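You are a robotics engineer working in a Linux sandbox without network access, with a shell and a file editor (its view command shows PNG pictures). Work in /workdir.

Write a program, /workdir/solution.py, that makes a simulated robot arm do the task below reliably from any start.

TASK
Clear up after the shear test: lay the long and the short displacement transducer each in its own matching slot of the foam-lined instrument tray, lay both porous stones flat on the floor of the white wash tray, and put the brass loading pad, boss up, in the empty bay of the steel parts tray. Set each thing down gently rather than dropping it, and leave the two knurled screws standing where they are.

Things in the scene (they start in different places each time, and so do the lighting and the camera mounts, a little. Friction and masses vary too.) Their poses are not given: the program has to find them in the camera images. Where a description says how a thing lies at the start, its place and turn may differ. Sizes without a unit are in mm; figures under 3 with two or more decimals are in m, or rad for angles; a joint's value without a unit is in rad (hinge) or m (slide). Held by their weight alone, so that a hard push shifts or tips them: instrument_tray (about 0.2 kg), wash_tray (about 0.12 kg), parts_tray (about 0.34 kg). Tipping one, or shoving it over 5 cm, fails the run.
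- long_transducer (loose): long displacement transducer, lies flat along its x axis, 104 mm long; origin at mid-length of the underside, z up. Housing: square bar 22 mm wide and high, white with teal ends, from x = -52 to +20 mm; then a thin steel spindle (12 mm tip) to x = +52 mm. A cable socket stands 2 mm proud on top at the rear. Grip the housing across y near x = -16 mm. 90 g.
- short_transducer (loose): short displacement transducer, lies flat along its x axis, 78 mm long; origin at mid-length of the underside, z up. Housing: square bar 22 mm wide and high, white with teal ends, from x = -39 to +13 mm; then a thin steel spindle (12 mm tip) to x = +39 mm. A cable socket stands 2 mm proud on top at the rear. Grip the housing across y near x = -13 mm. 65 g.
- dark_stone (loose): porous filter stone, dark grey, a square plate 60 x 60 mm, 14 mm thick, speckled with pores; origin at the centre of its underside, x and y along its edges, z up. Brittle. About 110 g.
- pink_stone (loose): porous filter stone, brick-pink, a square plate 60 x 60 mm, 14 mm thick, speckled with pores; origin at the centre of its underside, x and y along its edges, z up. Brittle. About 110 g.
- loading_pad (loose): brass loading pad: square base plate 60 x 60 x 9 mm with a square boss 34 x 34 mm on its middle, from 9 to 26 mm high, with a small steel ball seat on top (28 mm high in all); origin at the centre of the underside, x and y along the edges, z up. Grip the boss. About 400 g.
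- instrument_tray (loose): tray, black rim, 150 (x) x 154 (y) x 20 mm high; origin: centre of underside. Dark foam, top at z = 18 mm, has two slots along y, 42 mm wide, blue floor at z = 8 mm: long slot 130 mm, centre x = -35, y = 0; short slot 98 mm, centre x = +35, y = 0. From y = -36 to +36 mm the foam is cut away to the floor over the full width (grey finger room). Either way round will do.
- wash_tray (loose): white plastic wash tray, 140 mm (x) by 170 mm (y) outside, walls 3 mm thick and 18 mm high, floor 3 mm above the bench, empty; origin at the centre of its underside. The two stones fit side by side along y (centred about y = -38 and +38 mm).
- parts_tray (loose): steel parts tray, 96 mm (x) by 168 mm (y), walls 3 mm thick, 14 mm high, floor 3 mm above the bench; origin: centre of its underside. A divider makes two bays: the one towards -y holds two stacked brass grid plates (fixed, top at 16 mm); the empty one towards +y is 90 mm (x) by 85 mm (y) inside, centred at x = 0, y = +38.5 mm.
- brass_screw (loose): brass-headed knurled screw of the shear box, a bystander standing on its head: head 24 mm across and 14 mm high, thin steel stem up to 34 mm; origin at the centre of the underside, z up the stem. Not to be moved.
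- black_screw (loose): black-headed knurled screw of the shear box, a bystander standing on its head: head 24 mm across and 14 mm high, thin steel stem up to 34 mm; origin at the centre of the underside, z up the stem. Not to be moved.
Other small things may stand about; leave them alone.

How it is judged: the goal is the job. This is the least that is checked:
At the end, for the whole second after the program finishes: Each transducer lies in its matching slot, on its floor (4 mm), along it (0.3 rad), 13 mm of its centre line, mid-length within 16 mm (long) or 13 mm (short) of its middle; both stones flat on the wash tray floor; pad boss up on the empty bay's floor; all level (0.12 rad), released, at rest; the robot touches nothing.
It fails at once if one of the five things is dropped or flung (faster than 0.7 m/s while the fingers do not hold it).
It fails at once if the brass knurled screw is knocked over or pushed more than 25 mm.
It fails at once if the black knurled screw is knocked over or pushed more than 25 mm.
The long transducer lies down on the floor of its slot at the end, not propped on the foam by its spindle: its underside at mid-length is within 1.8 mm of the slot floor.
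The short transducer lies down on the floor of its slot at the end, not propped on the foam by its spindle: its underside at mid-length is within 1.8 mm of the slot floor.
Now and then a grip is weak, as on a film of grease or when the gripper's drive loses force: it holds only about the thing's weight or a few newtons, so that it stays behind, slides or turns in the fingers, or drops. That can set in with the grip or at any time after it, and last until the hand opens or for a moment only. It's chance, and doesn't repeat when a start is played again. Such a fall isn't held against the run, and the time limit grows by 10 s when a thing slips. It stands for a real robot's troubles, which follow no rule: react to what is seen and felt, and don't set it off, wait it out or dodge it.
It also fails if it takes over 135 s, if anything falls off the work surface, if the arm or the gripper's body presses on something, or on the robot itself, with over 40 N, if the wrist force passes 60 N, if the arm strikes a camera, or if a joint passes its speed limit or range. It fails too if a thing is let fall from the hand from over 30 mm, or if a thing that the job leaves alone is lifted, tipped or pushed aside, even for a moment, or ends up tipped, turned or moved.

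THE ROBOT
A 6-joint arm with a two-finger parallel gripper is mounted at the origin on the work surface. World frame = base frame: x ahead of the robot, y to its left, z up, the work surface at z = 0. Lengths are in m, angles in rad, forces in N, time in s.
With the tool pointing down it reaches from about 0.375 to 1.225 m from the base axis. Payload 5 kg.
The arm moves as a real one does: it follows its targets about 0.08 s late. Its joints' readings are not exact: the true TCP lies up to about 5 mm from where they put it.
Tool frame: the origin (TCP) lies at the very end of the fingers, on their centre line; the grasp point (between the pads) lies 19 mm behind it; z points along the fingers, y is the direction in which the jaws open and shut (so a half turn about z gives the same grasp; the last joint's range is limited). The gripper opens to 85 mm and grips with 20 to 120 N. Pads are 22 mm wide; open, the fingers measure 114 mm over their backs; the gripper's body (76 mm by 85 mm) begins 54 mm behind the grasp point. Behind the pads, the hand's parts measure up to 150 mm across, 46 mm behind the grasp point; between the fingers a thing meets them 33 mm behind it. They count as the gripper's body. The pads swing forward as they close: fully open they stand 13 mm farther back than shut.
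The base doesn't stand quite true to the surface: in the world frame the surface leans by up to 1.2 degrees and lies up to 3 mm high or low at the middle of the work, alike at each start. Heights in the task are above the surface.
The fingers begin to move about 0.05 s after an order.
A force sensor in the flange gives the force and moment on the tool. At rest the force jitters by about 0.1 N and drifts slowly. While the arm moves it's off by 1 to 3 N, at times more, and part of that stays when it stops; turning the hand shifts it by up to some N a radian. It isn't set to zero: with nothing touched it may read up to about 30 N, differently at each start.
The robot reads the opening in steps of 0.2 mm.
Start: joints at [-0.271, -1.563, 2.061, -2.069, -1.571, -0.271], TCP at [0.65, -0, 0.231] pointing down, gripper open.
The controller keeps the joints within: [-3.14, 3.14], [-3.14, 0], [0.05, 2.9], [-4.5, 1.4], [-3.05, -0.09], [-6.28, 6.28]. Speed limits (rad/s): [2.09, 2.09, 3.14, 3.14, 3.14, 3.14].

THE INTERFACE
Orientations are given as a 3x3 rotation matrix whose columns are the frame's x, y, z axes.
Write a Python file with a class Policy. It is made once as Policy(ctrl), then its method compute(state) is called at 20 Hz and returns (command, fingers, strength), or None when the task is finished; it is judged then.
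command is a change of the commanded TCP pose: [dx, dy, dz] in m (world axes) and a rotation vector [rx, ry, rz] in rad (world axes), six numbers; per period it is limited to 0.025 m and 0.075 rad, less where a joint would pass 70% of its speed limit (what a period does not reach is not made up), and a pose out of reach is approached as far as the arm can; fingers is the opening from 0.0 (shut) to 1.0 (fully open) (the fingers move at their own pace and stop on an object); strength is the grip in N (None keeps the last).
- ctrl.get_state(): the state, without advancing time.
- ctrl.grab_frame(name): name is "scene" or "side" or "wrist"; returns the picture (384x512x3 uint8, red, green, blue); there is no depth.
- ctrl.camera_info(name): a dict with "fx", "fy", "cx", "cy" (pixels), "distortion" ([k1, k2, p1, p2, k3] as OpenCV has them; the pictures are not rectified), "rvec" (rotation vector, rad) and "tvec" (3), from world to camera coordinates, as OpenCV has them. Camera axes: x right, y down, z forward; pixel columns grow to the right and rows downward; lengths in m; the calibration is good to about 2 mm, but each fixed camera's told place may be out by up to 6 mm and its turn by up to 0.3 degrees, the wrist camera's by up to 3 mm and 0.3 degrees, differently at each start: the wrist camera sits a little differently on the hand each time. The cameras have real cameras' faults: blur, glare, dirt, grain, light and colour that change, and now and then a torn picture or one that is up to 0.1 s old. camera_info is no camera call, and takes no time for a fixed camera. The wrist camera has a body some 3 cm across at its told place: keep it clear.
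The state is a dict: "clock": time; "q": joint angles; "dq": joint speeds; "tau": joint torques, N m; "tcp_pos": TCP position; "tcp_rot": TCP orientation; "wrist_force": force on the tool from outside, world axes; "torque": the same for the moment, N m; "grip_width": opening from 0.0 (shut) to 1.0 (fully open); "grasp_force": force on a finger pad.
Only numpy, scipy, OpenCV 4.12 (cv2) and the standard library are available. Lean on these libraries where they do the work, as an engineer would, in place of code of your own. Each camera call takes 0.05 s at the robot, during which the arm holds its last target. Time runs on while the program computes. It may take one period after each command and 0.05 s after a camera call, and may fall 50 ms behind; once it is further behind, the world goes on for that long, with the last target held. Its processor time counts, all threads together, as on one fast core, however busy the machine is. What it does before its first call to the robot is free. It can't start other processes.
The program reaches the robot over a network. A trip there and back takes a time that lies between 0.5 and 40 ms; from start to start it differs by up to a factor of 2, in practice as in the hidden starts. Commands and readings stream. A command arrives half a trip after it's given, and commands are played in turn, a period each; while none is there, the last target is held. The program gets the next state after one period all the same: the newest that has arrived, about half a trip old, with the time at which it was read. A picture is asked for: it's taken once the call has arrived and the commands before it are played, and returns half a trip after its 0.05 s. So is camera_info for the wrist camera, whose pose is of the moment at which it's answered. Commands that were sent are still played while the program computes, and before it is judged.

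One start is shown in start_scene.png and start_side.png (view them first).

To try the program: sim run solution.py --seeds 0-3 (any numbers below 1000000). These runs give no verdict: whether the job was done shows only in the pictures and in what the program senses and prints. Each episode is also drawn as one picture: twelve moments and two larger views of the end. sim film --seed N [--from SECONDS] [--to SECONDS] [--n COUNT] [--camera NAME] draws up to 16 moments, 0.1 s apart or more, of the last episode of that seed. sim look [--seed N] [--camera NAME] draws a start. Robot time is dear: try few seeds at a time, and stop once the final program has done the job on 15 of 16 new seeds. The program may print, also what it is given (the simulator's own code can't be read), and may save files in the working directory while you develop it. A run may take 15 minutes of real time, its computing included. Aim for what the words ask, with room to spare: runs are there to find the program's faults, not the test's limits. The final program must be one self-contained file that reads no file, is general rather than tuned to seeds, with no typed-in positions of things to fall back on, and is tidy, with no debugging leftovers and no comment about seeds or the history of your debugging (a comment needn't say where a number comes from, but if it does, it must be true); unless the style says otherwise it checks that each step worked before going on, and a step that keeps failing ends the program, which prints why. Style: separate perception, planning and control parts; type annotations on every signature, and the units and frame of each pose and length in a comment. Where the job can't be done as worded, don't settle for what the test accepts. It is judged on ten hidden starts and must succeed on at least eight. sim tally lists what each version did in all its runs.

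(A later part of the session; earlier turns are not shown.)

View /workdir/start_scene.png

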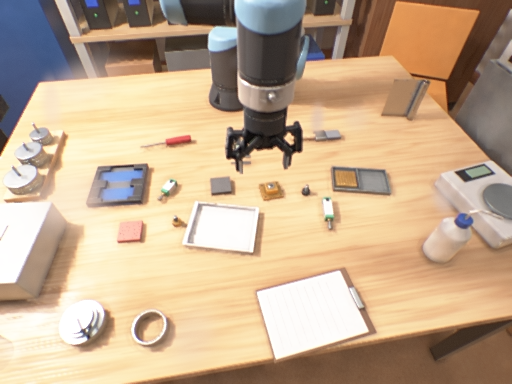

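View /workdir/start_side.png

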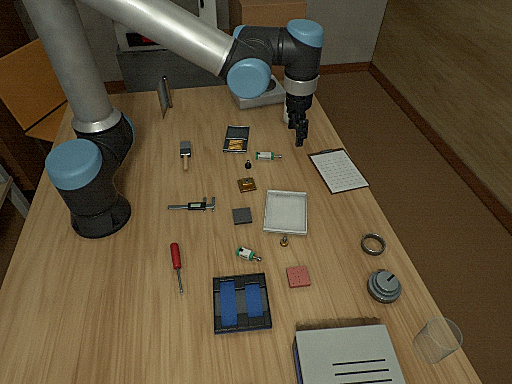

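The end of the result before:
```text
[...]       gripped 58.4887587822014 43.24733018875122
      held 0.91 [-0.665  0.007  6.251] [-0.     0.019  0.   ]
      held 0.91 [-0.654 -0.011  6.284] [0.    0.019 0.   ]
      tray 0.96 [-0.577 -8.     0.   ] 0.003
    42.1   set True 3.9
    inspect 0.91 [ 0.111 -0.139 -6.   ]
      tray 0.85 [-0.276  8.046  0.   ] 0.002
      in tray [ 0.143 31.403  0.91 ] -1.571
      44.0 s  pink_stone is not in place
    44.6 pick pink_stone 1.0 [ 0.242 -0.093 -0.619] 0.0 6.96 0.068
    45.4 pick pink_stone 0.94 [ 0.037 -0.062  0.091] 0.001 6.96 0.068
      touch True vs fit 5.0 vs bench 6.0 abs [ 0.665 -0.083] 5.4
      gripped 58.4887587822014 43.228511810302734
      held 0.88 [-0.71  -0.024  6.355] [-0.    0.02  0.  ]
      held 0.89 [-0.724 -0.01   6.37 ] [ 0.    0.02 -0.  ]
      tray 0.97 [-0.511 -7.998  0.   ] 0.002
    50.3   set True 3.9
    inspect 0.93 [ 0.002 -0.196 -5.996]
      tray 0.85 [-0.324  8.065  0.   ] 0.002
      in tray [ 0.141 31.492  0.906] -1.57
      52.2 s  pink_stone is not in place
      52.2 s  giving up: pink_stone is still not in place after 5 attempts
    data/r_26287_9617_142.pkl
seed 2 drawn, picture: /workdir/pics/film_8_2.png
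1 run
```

```bash
cd /workdir; cat > dev/lib.py <<'E'
import sys,glob,pickle; sys.path.insert(0,'/workdir/dev')
import debug as D
from debug import *
def load(f):
    R=pickle.load(open(f,'rb'));V=[]
    for r in R:
        if r[0]=='view':
            _,im,ci,st,sh=r[:5];T=np.eye(4);T[:3,:3]=st['tcp_rot'];T[:3,3]=st['tcp_pos']
            v=make_view(im,ci,T);v.hide(hand_shape(st['grip_width']*.085),T);v.raw=im;v.t=st['clock'];v.w=st['grip_width']*.085;V.append(v)
    e=mount_error(V[:6])
    for v in V: v.camera[:3,3]+=v.tool[:3,:3]@e
    return R,V
def draw(v,fits={},sc=2):
    im=cv2.resize(np.clip(v.picture-10,0,255).astype(np.uint8),None,fx=sc,fy=sc,interpolation=cv2.INTER_CUBIC)
    c,_=cv2.findContours(cv2.resize(v.clear,None,fx=sc,fy=sc),cv2.RETR_LIST,cv2.CHAIN_APPROX_SIMPLE);cv2.drawContours(im,c,-1,(0,255,255),1)
    for n,p in fits.items():
        s=SHAPES[n];P=s.edges[:,0];P=P[unobstructed(s.solids,relative(p,v.camera)[:3,3],P)]
        for u in v.project(transform(p,P)):
            if abs(u).max()<1000: cv2.circle(im,tuple(((u+.5)*sc-.5).round().astype(int).tolist()),1 if sc>1 else 0,(255,0,255),-1)
    cv2.putText(im,f'{v.t:.1f}',(8,20),0,.6,(255,255,0),2)
    return im
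def sheet(ims,n,f='/workdir/dev/m.png'):
    ims=list(ims)+[ims[0]*0]*(-len(ims)%n)
    cv2.imwrite(f,np.vstack([np.hstack(ims[i:i+n]) for i in range(0,len(ims),n)])[...,::-1])
def trace(R,t0,t1,k=1):
    for r in [r for r in R if r[0]=='state' and t0<=r[1]['clock']<=t1][::k]:
        s=r[1];print(f"{s['clock']:.2f} z {s['tcp_pos'][2]*1e3:.1f} tgt {r[2][2,3]*1e3:.1f} F {s['wrist_force'].round(1)} M {s['torque'].round(2)} w {s['grip_width']*85:.1f}/{r[3]*1e3:.0f} g {s['grasp_force']:.1f}")
E
cat > dev/t2.py <<'E'
from lib import *
R,V=load(sorted(glob.glob('data/r_*'))[-1]);D.dbg=lambda *a:0
S=Scene(V[:6]);trace(R,11.3,14.3);trace(R,16.3,18.2)
sheet([draw(V[i],S.poses) for i in(0,9,10,11)],2)
E
python3 dev/t2.py
```

View /workdir/dev/m.png

```text
11.32 z 42.6 tgt 38.9 F [ -0.9  -5.9 -22. ] M [ 0.41  0.11 -0.04] w 84.1/84 g 0.0
11.38 z 40.5 tgt 36.7 F [ -0.7  -6.  -22.5] M [ 0.4   0.11 -0.03] w 84.1/84 g 0.0
11.43 z 38.2 tgt 36.3 F [ -0.4  -5.  -23. ] M [ 0.4   0.12 -0.03] w 84.1/84 g 0.0
11.47 z 36.8 tgt 36.3 F [ -0.6  -5.7 -23. ] M [ 0.42  0.12 -0.04] w 84.1/84 g 0.0
11.53 z 36.3 tgt 36.3 F [ -0.3  -5.4 -23.1] M [ 0.41  0.12 -0.01] w 84.1/84 g 0.0
11.57 z 36.3 tgt 36.3 F [ -0.2  -5.6 -22.8] M [ 0.41  0.12 -0.04] w 84.1/84 g 0.0
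11.62 z 36.3 tgt 36.3 F [  0.   -5.1 -22.9] M [ 0.41  0.12 -0.02] w 84.1/84 g 0.0
11.68 z 36.3 tgt 36.0 F [ -0.7  -5.6 -22.6] M [ 0.41  0.11 -0.03] w 84.1/84 g 0.0
11.72 z 36.0 tgt 33.3 F [ -0.2  -5.2 -21.4] M [ 0.42  0.14 -0.03] w 84.1/84 g 0.0
11.78 z 34.6 tgt 28.9 F [ -0.   -5.  -20.9] M [ 0.41  0.11 -0.03] w 84.1/84 g 0.0
11.82 z 31.4 tgt 24.5 F [ -0.5  -5.9 -21.8] M [ 0.41  0.12 -0.04] w 84.1/84 g 0.0
11.88 z 27.2 tgt 20.1 F [ -0.   -5.5 -21.9] M [ 0.41  0.14 -0.02] w 84.1/84 g 0.0
11.93 z 22.8 tgt 15.6 F [ -0.5  -5.2 -22.1] M [ 0.4   0.12 -0.02] w 84.1/84 g 0.0
11.97 z 18.3 tgt 11.2 F [  0.1  -4.8 -21.9] M [ 0.41  0.13 -0.02] w 84.1/84 g 0.0
12.03 z 13.8 tgt 6.8 F [ -0.2  -5.3 -23. ] M [ 0.42  0.11 -0.01] w 84.1/84 g 0.0
12.07 z 9.4 tgt 2.4 F [ -0.2  -5.2 -23. ] M [ 0.43  0.11 -0.03] w 84.1/84 g 0.0
12.12 z 5.1 tgt -0.3 F [  0.   -5.1 -23.9] M [ 0.4   0.11 -0.01] w 84.1/84 g 0.0
12.18 z 1.6 tgt -0.7 F [ -0.   -4.9 -24.3] M [ 0.4   0.13 -0.03] w 84.1/84 g 0.0
12.22 z -0.3 tgt -0.7 F [  0.1  -5.6 -23.5] M [ 0.42  0.14 -0.03] w 84.1/84 g 0.0
12.28 z -0.8 tgt -0.7 F [ -0.4  -5.5 -22.7] M [ 0.41  0.12 -0.02] w 84.1/84 g 0.0
12.32 z -0.8 tgt -0.7 F [ -0.3  -5.4 -22.7] M [ 0.4   0.11 -0.03] w 84.1/84 g 0.0
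12.38 z -0.8 tgt -1.3 F [ -0.1  -5.1 -22.4] M [ 0.4   0.11 -0.03] w 84.1/84 g 0.0
12.43 z -1.0 tgt -1.9 F [ -0.2  -5.1 -22.6] M [ 0.39  0.1  -0.03] w 84.1/84 g 0.0
12.47 z -1.5 tgt -2.5 F [ -0.5  -5.4 -22.5] M [ 0.42  0.11 -0.04] w 84.1/84 g 0.0
12.53 z -2.1 tgt -3.1 F [ -0.   -5.7 -22.7] M [ 0.41  0.11 -0.01] w 84.1/84 g 0.0
12.57 z -2.7 tgt -3.7 F [ -0.2  -5.2 -22.8] M [ 0.4   0.12 -0.03] w 84.1/84 g 0.0
12.62 z -3.3 tgt -4.3 F [ -0.7  -5.5 -22.3] M [ 0.41  0.11 -0.03] w 84.1/84 g 0.0
12.68 z -3.9 tgt -4.9 F [ -0.6  -5.5 -22.2] M [ 0.4   0.11 -0.03] w 84.1/84 g 0.0
12.72 z -4.5 tgt -5.5 F [  0.1  -5.7 -22.2] M [ 0.41  0.1  -0.02] w 84.1/84 g 0.0
12.78 z -5.1 tgt -6.1 F [ -0.2  -4.7 -22.6] M [ 0.39  0.12 -0.03] w 84.1/84 g 0.0
12.82 z -5.7 tgt -6.7 F [ -0.8  -5.1 -22.1] M [ 0.4   0.11 -0.03] w 84.1/84 g 0.0
12.88 z -6.3 tgt -7.3 F [ -0.7  -5.  -22.3] M [ 0.4   0.12 -0.04] w 84.1/84 g 0.0
12.93 z -6.9 tgt -7.9 F [ -0.7  -5.5 -22.4] M [ 0.42  0.11 -0.03] w 84.1/84 g 0.0
12.97 z -7.5 tgt -8.5 F [ -0.6  -5.2 -22.6] M [ 0.42  0.12 -0.03] w 84.1/84 g 0.0
13.03 z -8.1 tgt -9.1 F [ -0.4  -5.1 -22.3] M [ 0.4   0.12 -0.04] w 84.1/84 g 0.0
13.07 z -8.7 tgt -9.7 F [ -0.   -5.5 -22.4] M [ 0.42  0.12 -0.03] w 84.1/84 g 0.0
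13.12 z -9.2 tgt -10.3 F [-6.8 -2.6 -5.1] M [1.75 2.18 0.16] w 84.1/84 g 8.6
13.18 z -9.3 tgt -8.7 F [-13.2  -0.4   5.7] M [2.85 4.07 0.35] w 84.1/84 g 14.3
13.22 z -8.9 tgt -8.3 F [ -0.7  -5.2 -22.8] M [ 0.42  0.14 -0.03] w 84.1/84 g 0.0
13.28 z -8.4 tgt -5.5 F [ -0.3  -4.8 -23.2] M [ 0.4   0.1  -0.03] w 84.1/84 g 0.0
13.32 z -6.8 tgt -1.6 F [ -0.2  -5.1 -23.9] M [ 0.43  0.15 -0.04] w 84.1/84 g 0.0
13.38 z -3.9 tgt 1.1 F [ -0.   -5.4 -23.4] M [ 0.43  0.13 -0.04] w 84.1/84 g 0.0
13.43 z -0.8 tgt 1.6 F [ -0.7  -5.5 -22.2] M [ 0.43  0.12 -0.02] w 84.1/84 g 0.0
13.47 z 1.1 tgt 1.6 F [ -0.2  -5.1 -22.5] M [ 0.41  0.11 -0.03] w 84.1/84 g 0.0
13.53 z 1.6 tgt 1.6 F [ -0.5  -5.  -22.6] M [ 0.41  0.11 -0.04] w 84.1/84 g 0.0
13.57 z 1.7 tgt 1.6 F [ -0.6  -5.1 -23.1] M [ 0.41  0.12 -0.03] w 84.1/84 g 0.0
13.62 z 1.6 tgt 1.6 F [ -0.4  -5.  -23. ] M [ 0.41  0.12 -0.03] w 84.1/0 g 0.0
13.68 z 1.6 tgt 1.6 F [ -0.2  -5.  -23. ] M [ 0.41  0.13 -0.02] w 79.6/0 g 0.0
13.72 z 1.6 tgt 1.6 F [ -0.3  -5.  -23.3] M [ 0.41  0.12 -0.02] w 72.8/0 g 0.0
13.78 z 1.6 tgt 1.6 F [  0.   -4.7 -23.1] M [ 0.42  0.11 -0.02] w 66.0/0 g 0.0
13.82 z 1.6 tgt 1.6 F [-9.8 -0.9 18.2] M [1.53 2.39 0.02] w 59.0/0 g 28.8
13.88 z 1.9 tgt 1.6 F [ -0.3  -5.2 -20. ] M [ 0.47  0.2  -0.02] w 58.5/0 g 43.6
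13.93 z 1.9 tgt 1.6 F [  0.3  -4.8 -18.8] M [ 0.58  0.13 -0.03] w 58.5/0 g 43.8
13.97 z 1.9 tgt 1.6 F [  0.1  -5.1 -18.8] M [ 0.57  0.13 -0.03] w 58.5/0 g 43.8
14.03 z 1.9 tgt 2.0 F [  0.7  -5.2 -20.3] M [ 0.46 -0.1  -0.03] w 58.5/0 g 43.6
14.07 z 2.1 tgt 4.8 F [  0.   -5.3 -24.8] M [ 0.4   0.12 -0.03] w 58.5/0 g 43.2
14.12 z 3.5 tgt 9.4 F [ -0.1  -5.  -25.6] M [ 0.42  0.14 -0.02] w 58.5/0 g 43.2
14.18 z 6.7 tgt 14.0 F [ -0.1  -5.1 -24.6] M [ 0.42  0.14 -0.03] w 58.5/0 g 43.2
14.22 z 11.1 tgt 18.6 F [ -0.9  -5.2 -24.3] M [ 0.41  0.12 -0.03] w 58.5/0 g 43.2
14.28 z 15.8 tgt 23.3 F [ -0.8  -5.3 -24.6] M [ 0.41  0.13 -0.03] w 58.5/0 g 43.2
16.31 z 40.5 tgt 35.1 F [ -0.9  -3.5 -22.3] M [ 0.15  0.32 -0.05] w 58.5/0 g 43.2
16.36 z 37.2 tgt 31.7 F [ -0.6  -3.9 -23.1] M [ 0.16  0.35 -0.05] w 58.5/0 g 43.2
16.41 z 33.8 tgt 29.6 F [ -0.7  -3.7 -24. ] M [ 0.22  0.33 -0.06] w 58.5/0 g 43.2
16.46 z 31.0 tgt 29.3 F [ -1.1  -3.4 -24.7] M [ 0.28  0.33 -0.05] w 58.5/0 g 43.2
16.51 z 29.6 tgt 29.3 F [ -0.8  -3.8 -24. ] M [ 0.24  0.34 -0.05] w 58.5/0 g 43.2
16.56 z 29.1 tgt 29.3 F [ -1.   -3.8 -23.5] M [ 0.2   0.34 -0.05] w 58.5/0 g 43.2
16.61 z 29.1 tgt 29.3 F [ -1.2  -3.4 -23.6] M [ 0.2   0.33 -0.06] w 58.5/0 g 43.2
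16.66 z 29.2 tgt 28.9 F [ -0.8  -3.6 -23.3] M [ 0.18  0.32 -0.05] w 58.5/0 g 43.2
16.71 z 28.9 tgt 26.2 F [ -1.3  -3.8 -22.5] M [ 0.19  0.33 -0.06] w 58.5/0 g 43.2
16.76 z 27.4 tgt 21.7 F [ -1.8  -4.5 -22.1] M [ 0.17  0.33 -0.06] w 58.5/0 g 43.2
16.81 z 24.2 tgt 17.3 F [ -0.9  -4.2 -22.7] M [ 0.18  0.32 -0.05] w 58.5/0 g 43.2
16.86 z 20.0 tgt 12.8 F [ -1.2  -4.2 -23. ] M [ 0.18  0.32 -0.06] w 58.5/0 g 43.2
16.91 z 15.5 tgt 8.4 F [ -0.7  -4.5 -22. ] M [ 0.19  0.33 -0.07] w 58.5/0 g 43.2
16.96 z 11.1 tgt 5.7 F [ -0.5  -3.1 -24.4] M [ 0.18  0.34 -0.05] w 58.5/0 g 43.2
17.01 z 7.5 tgt 5.3 F [ -0.4  -3.5 -25.2] M [ 0.19  0.35 -0.05] w 58.5/0 g 43.2
17.06 z 5.6 tgt 5.3 F [ -0.9  -3.6 -24.2] M [ 0.2   0.34 -0.07] w 58.5/0 g 43.2
17.11 z 5.1 tgt 5.3 F [ -1.2  -3.5 -23.8] M [ 0.16  0.34 -0.06] w 58.5/0 g 43.2
17.16 z 5.1 tgt 5.3 F [ -1.3  -3.6 -23.5] M [ 0.17  0.33 -0.06] w 58.5/0 g 43.2
17.21 z 5.1 tgt 4.7 F [ -1.4  -3.4 -23.4] M [ 0.19  0.34 -0.05] w 58.5/0 g 43.2
17.26 z 4.9 tgt 4.1 F [ -1.2  -3.5 -23.4] M [ 0.18  0.32 -0.06] w 58.5/0 g 43.2
17.31 z 4.4 tgt 3.5 F [ -1.1  -3.5 -23.4] M [ 0.18  0.33 -0.04] w 58.5/0 g 43.2
17.36 z 3.8 tgt 2.9 F [ -1.4  -3.3 -23.1] M [ 0.17  0.33 -0.07] w 58.5/0 g 43.2
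17.41 z 3.2 tgt 2.3 F [ -1.3  -3.2 -23.8] M [ 0.19  0.34 -0.07] w 58.5/0 g 43.2
17.46 z 2.6 tgt 1.7 F [ -4.6  -3.2 -13.9] M [ 0.28  1.08 -0.08] w 58.5/0 g 44.5
17.51 z 2.6 tgt 3.2 F [ -3.7  -2.5 -10. ] M [ 0.6   1.21 -0.  ] w 58.5/0 g 44.8
17.56 z 2.9 tgt 3.2 F [ -0.9  -3.7 -23.4] M [ 0.19  0.35 -0.05] w 58.5/70 g 43.3
17.61 z 3.1 tgt 3.2 F [ -1.   -3.8 -22.4] M [ 0.2   0.35 -0.05] w 63.2/70 g 0.0
17.66 z 3.2 tgt 3.2 F [ -1.   -3.9 -22.8] M [ 0.18  0.33 -0.06] w 69.3/70 g 0.0
17.71 z 3.2 tgt 3.4 F [ -0.7  -4.2 -23. ] M [ 0.18  0.34 -0.07] w 70.0/70 g 0.0
17.76 z 3.4 tgt 5.3 F [ -0.8  -3.7 -23.5] M [ 0.19  0.34 -0.06] w 70.0/70 g 0.0
17.81 z 4.6 tgt 10.0 F [ -1.1  -3.5 -24.2] M [ 0.17  0.33 -0.06] w 70.0/70 g 0.0
17.86 z 7.6 tgt 17.4 F [ -1.9  -3.4 -24.4] M [ 0.18  0.35 -0.06] w 70.0/70 g 0.0
17.91 z 13.3 tgt 26.3 F [ -1.5  -4.3 -24. ] M [ 0.18  0.36 -0.07] w 70.0/70 g 0.0
17.96 z 21.0 tgt 35.2 F [ -1.3  -3.8 -23.7] M [ 0.18  0.35 -0.04] w 70.0/70 g 0.0
18.01 z 29.7 tgt 42.5 F [ -1.5  -4.3 -22.2] M [ 0.18  0.35 -0.06] w 70.0/70 g 0.0
18.06 z 37.9 tgt 47.2 F [ -1.   -3.8 -21.2] M [ 0.18  0.32 -0.06] w 70.0/70 g 0.0
18.11 z 44.1 tgt 49.1 F [ -0.9  -3.  -21.3] M [ 0.18  0.34 -0.05] w 70.0/70 g 0.0
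18.16 z 47.8 tgt 49.4 F [ -0.2  -3.9 -21.5] M [ 0.19  0.34 -0.06] w 70.0/70 g 0.0
```

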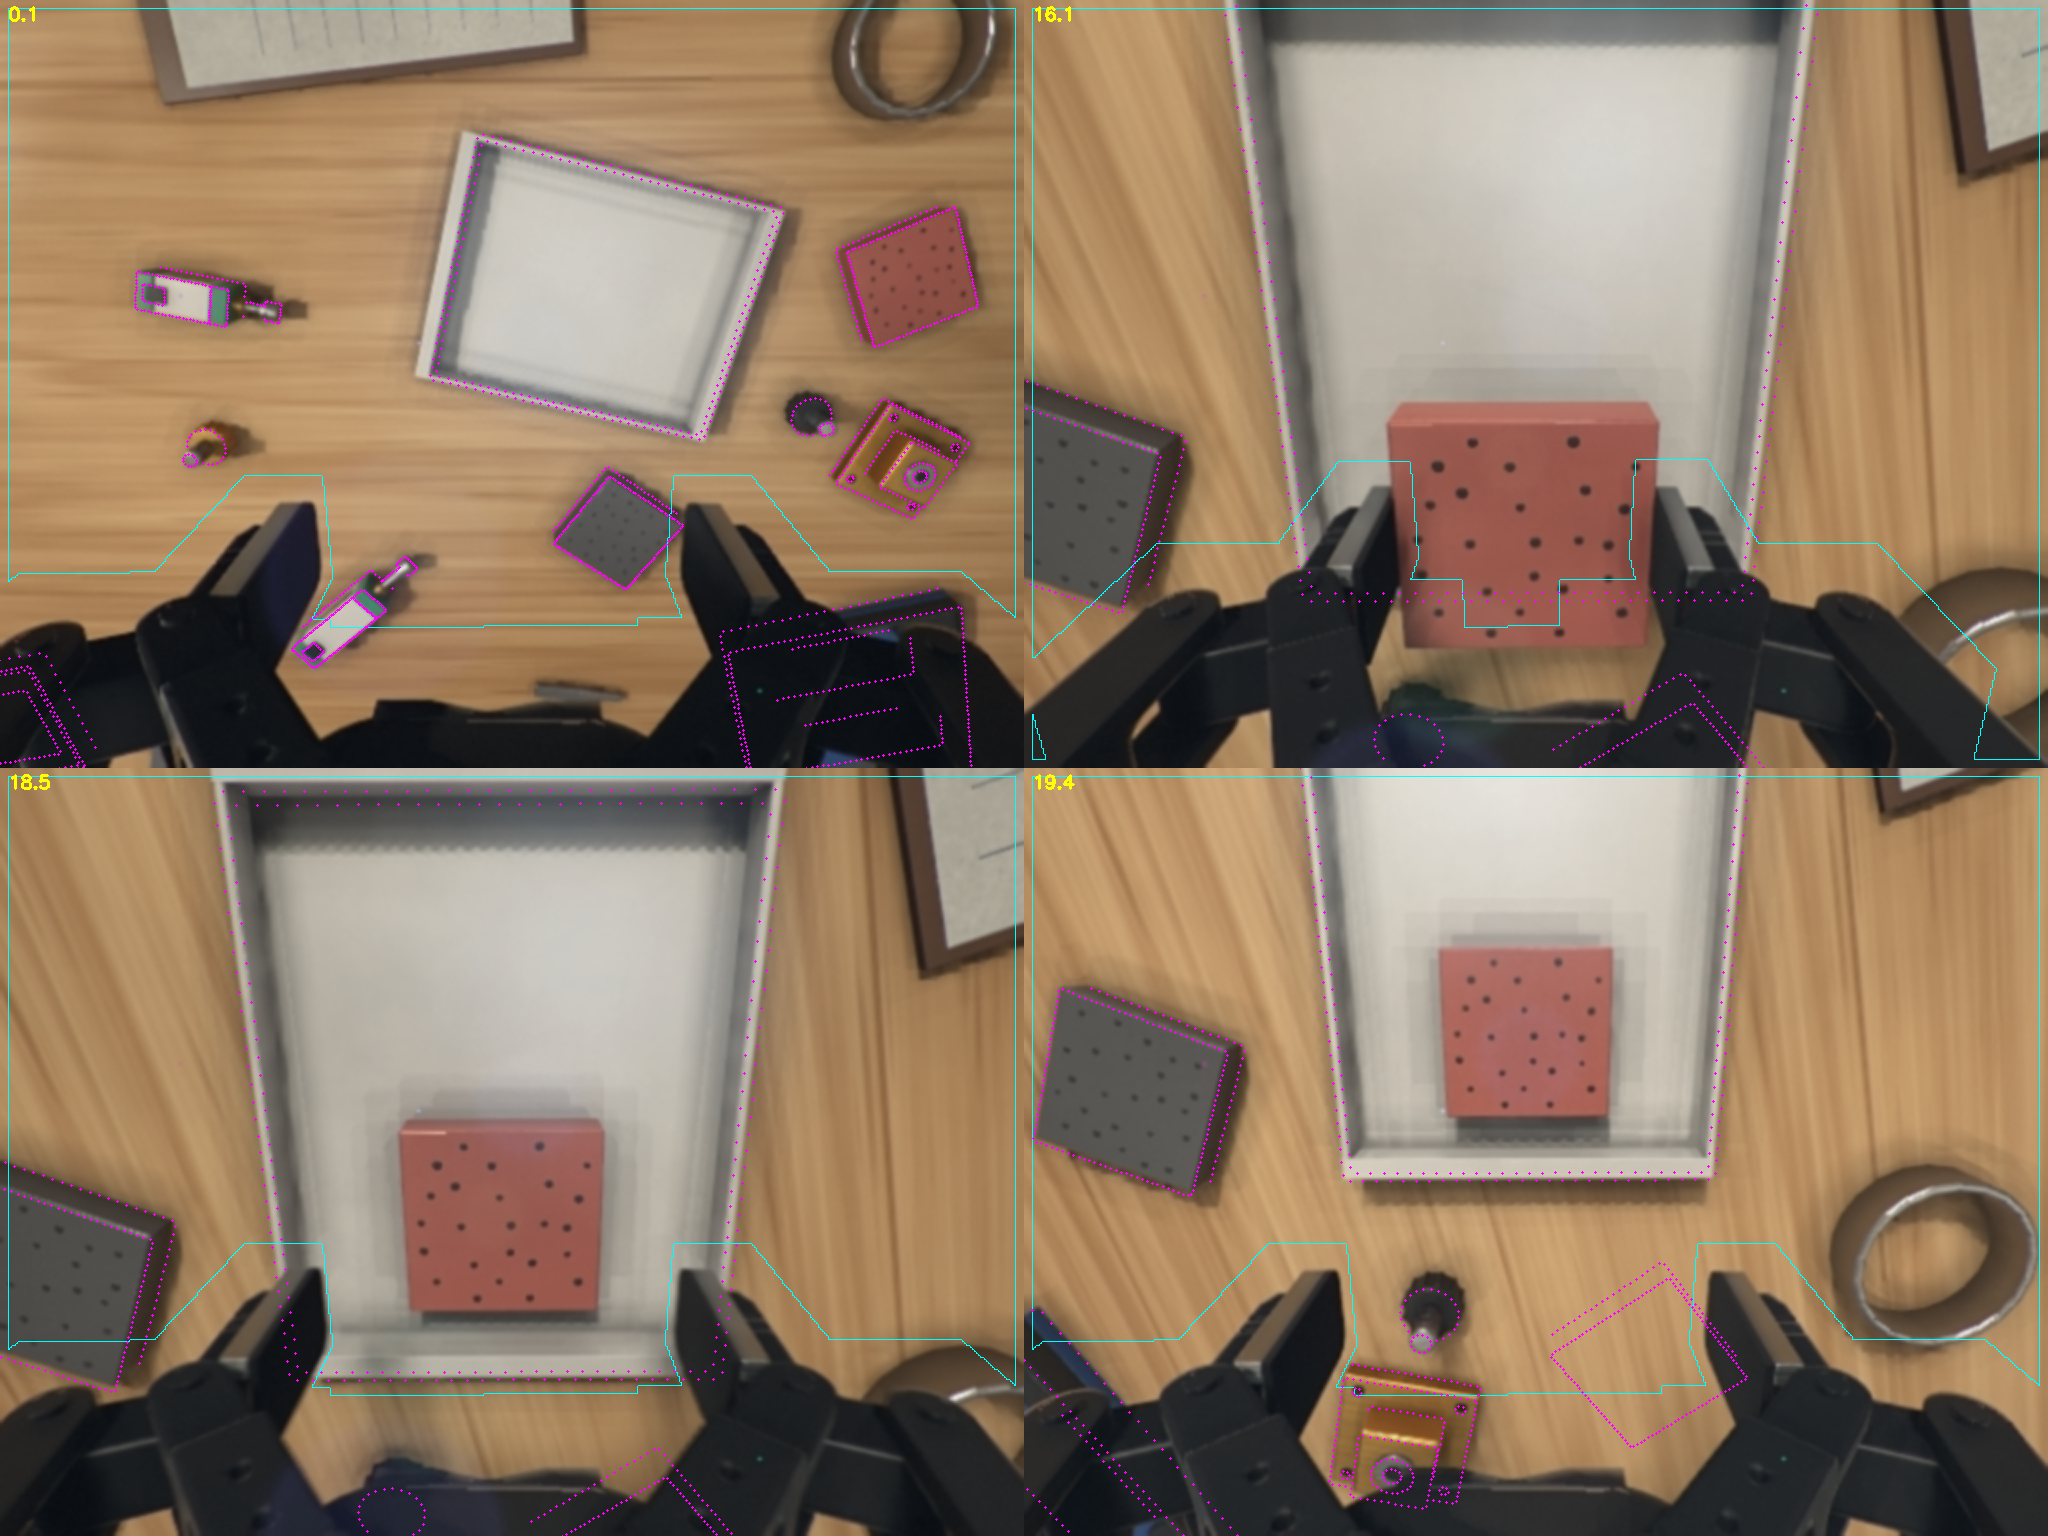

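```bash
cd /workdir; cat > dev/t3.py <<'E'
from lib import *
R,V=load(sorted(glob.glob('data/r_*'))[-1]);D.dbg=lambda *a:0
S=Scene(V[:6]);out=[]
for n,z in(('wash_tray',.018),('parts_tray',.014),('instrument_tray',.020)):
  p=S.poses[n];s=SHAPES[n]
  vs=sorted(V[:6],key=lambda v:-v.is_clear(v.project(transform(p,s.edges[:,0]))).mean()+np.linalg.norm(v.camera[:2,3]-p[:2,3]))[:2]
  for v in vs:
    g=np.arange(-330,330)/3e3;P=np.dstack([*np.meshgrid(g,g),np.full((660,660),z)])
    im=np.clip(sample(v.picture,v.project(transform(p,P)))-10,0,255).astype(np.uint8)
    for x in range(0,660,30): im[x,:20]=255;im[x,320:340]=(255,0,0)
    e=s.edges[:,0];C=relative(p,v.camera)[:3,3];e=e[unobstructed(s.solids,C,e)];e=C+(e-C)*((z-C[2])/(e[:,2:]-C[2]))
    for q in e: cv2.circle(im,(int(q[0]*3e3+330),int(q[1]*3e3+330)),1,(255,0,255),-1)
    out.append(im)
sheet(out[::2]+out[1::2],3)
E
python3 dev/t3.py
```

View /workdir/dev/m.png

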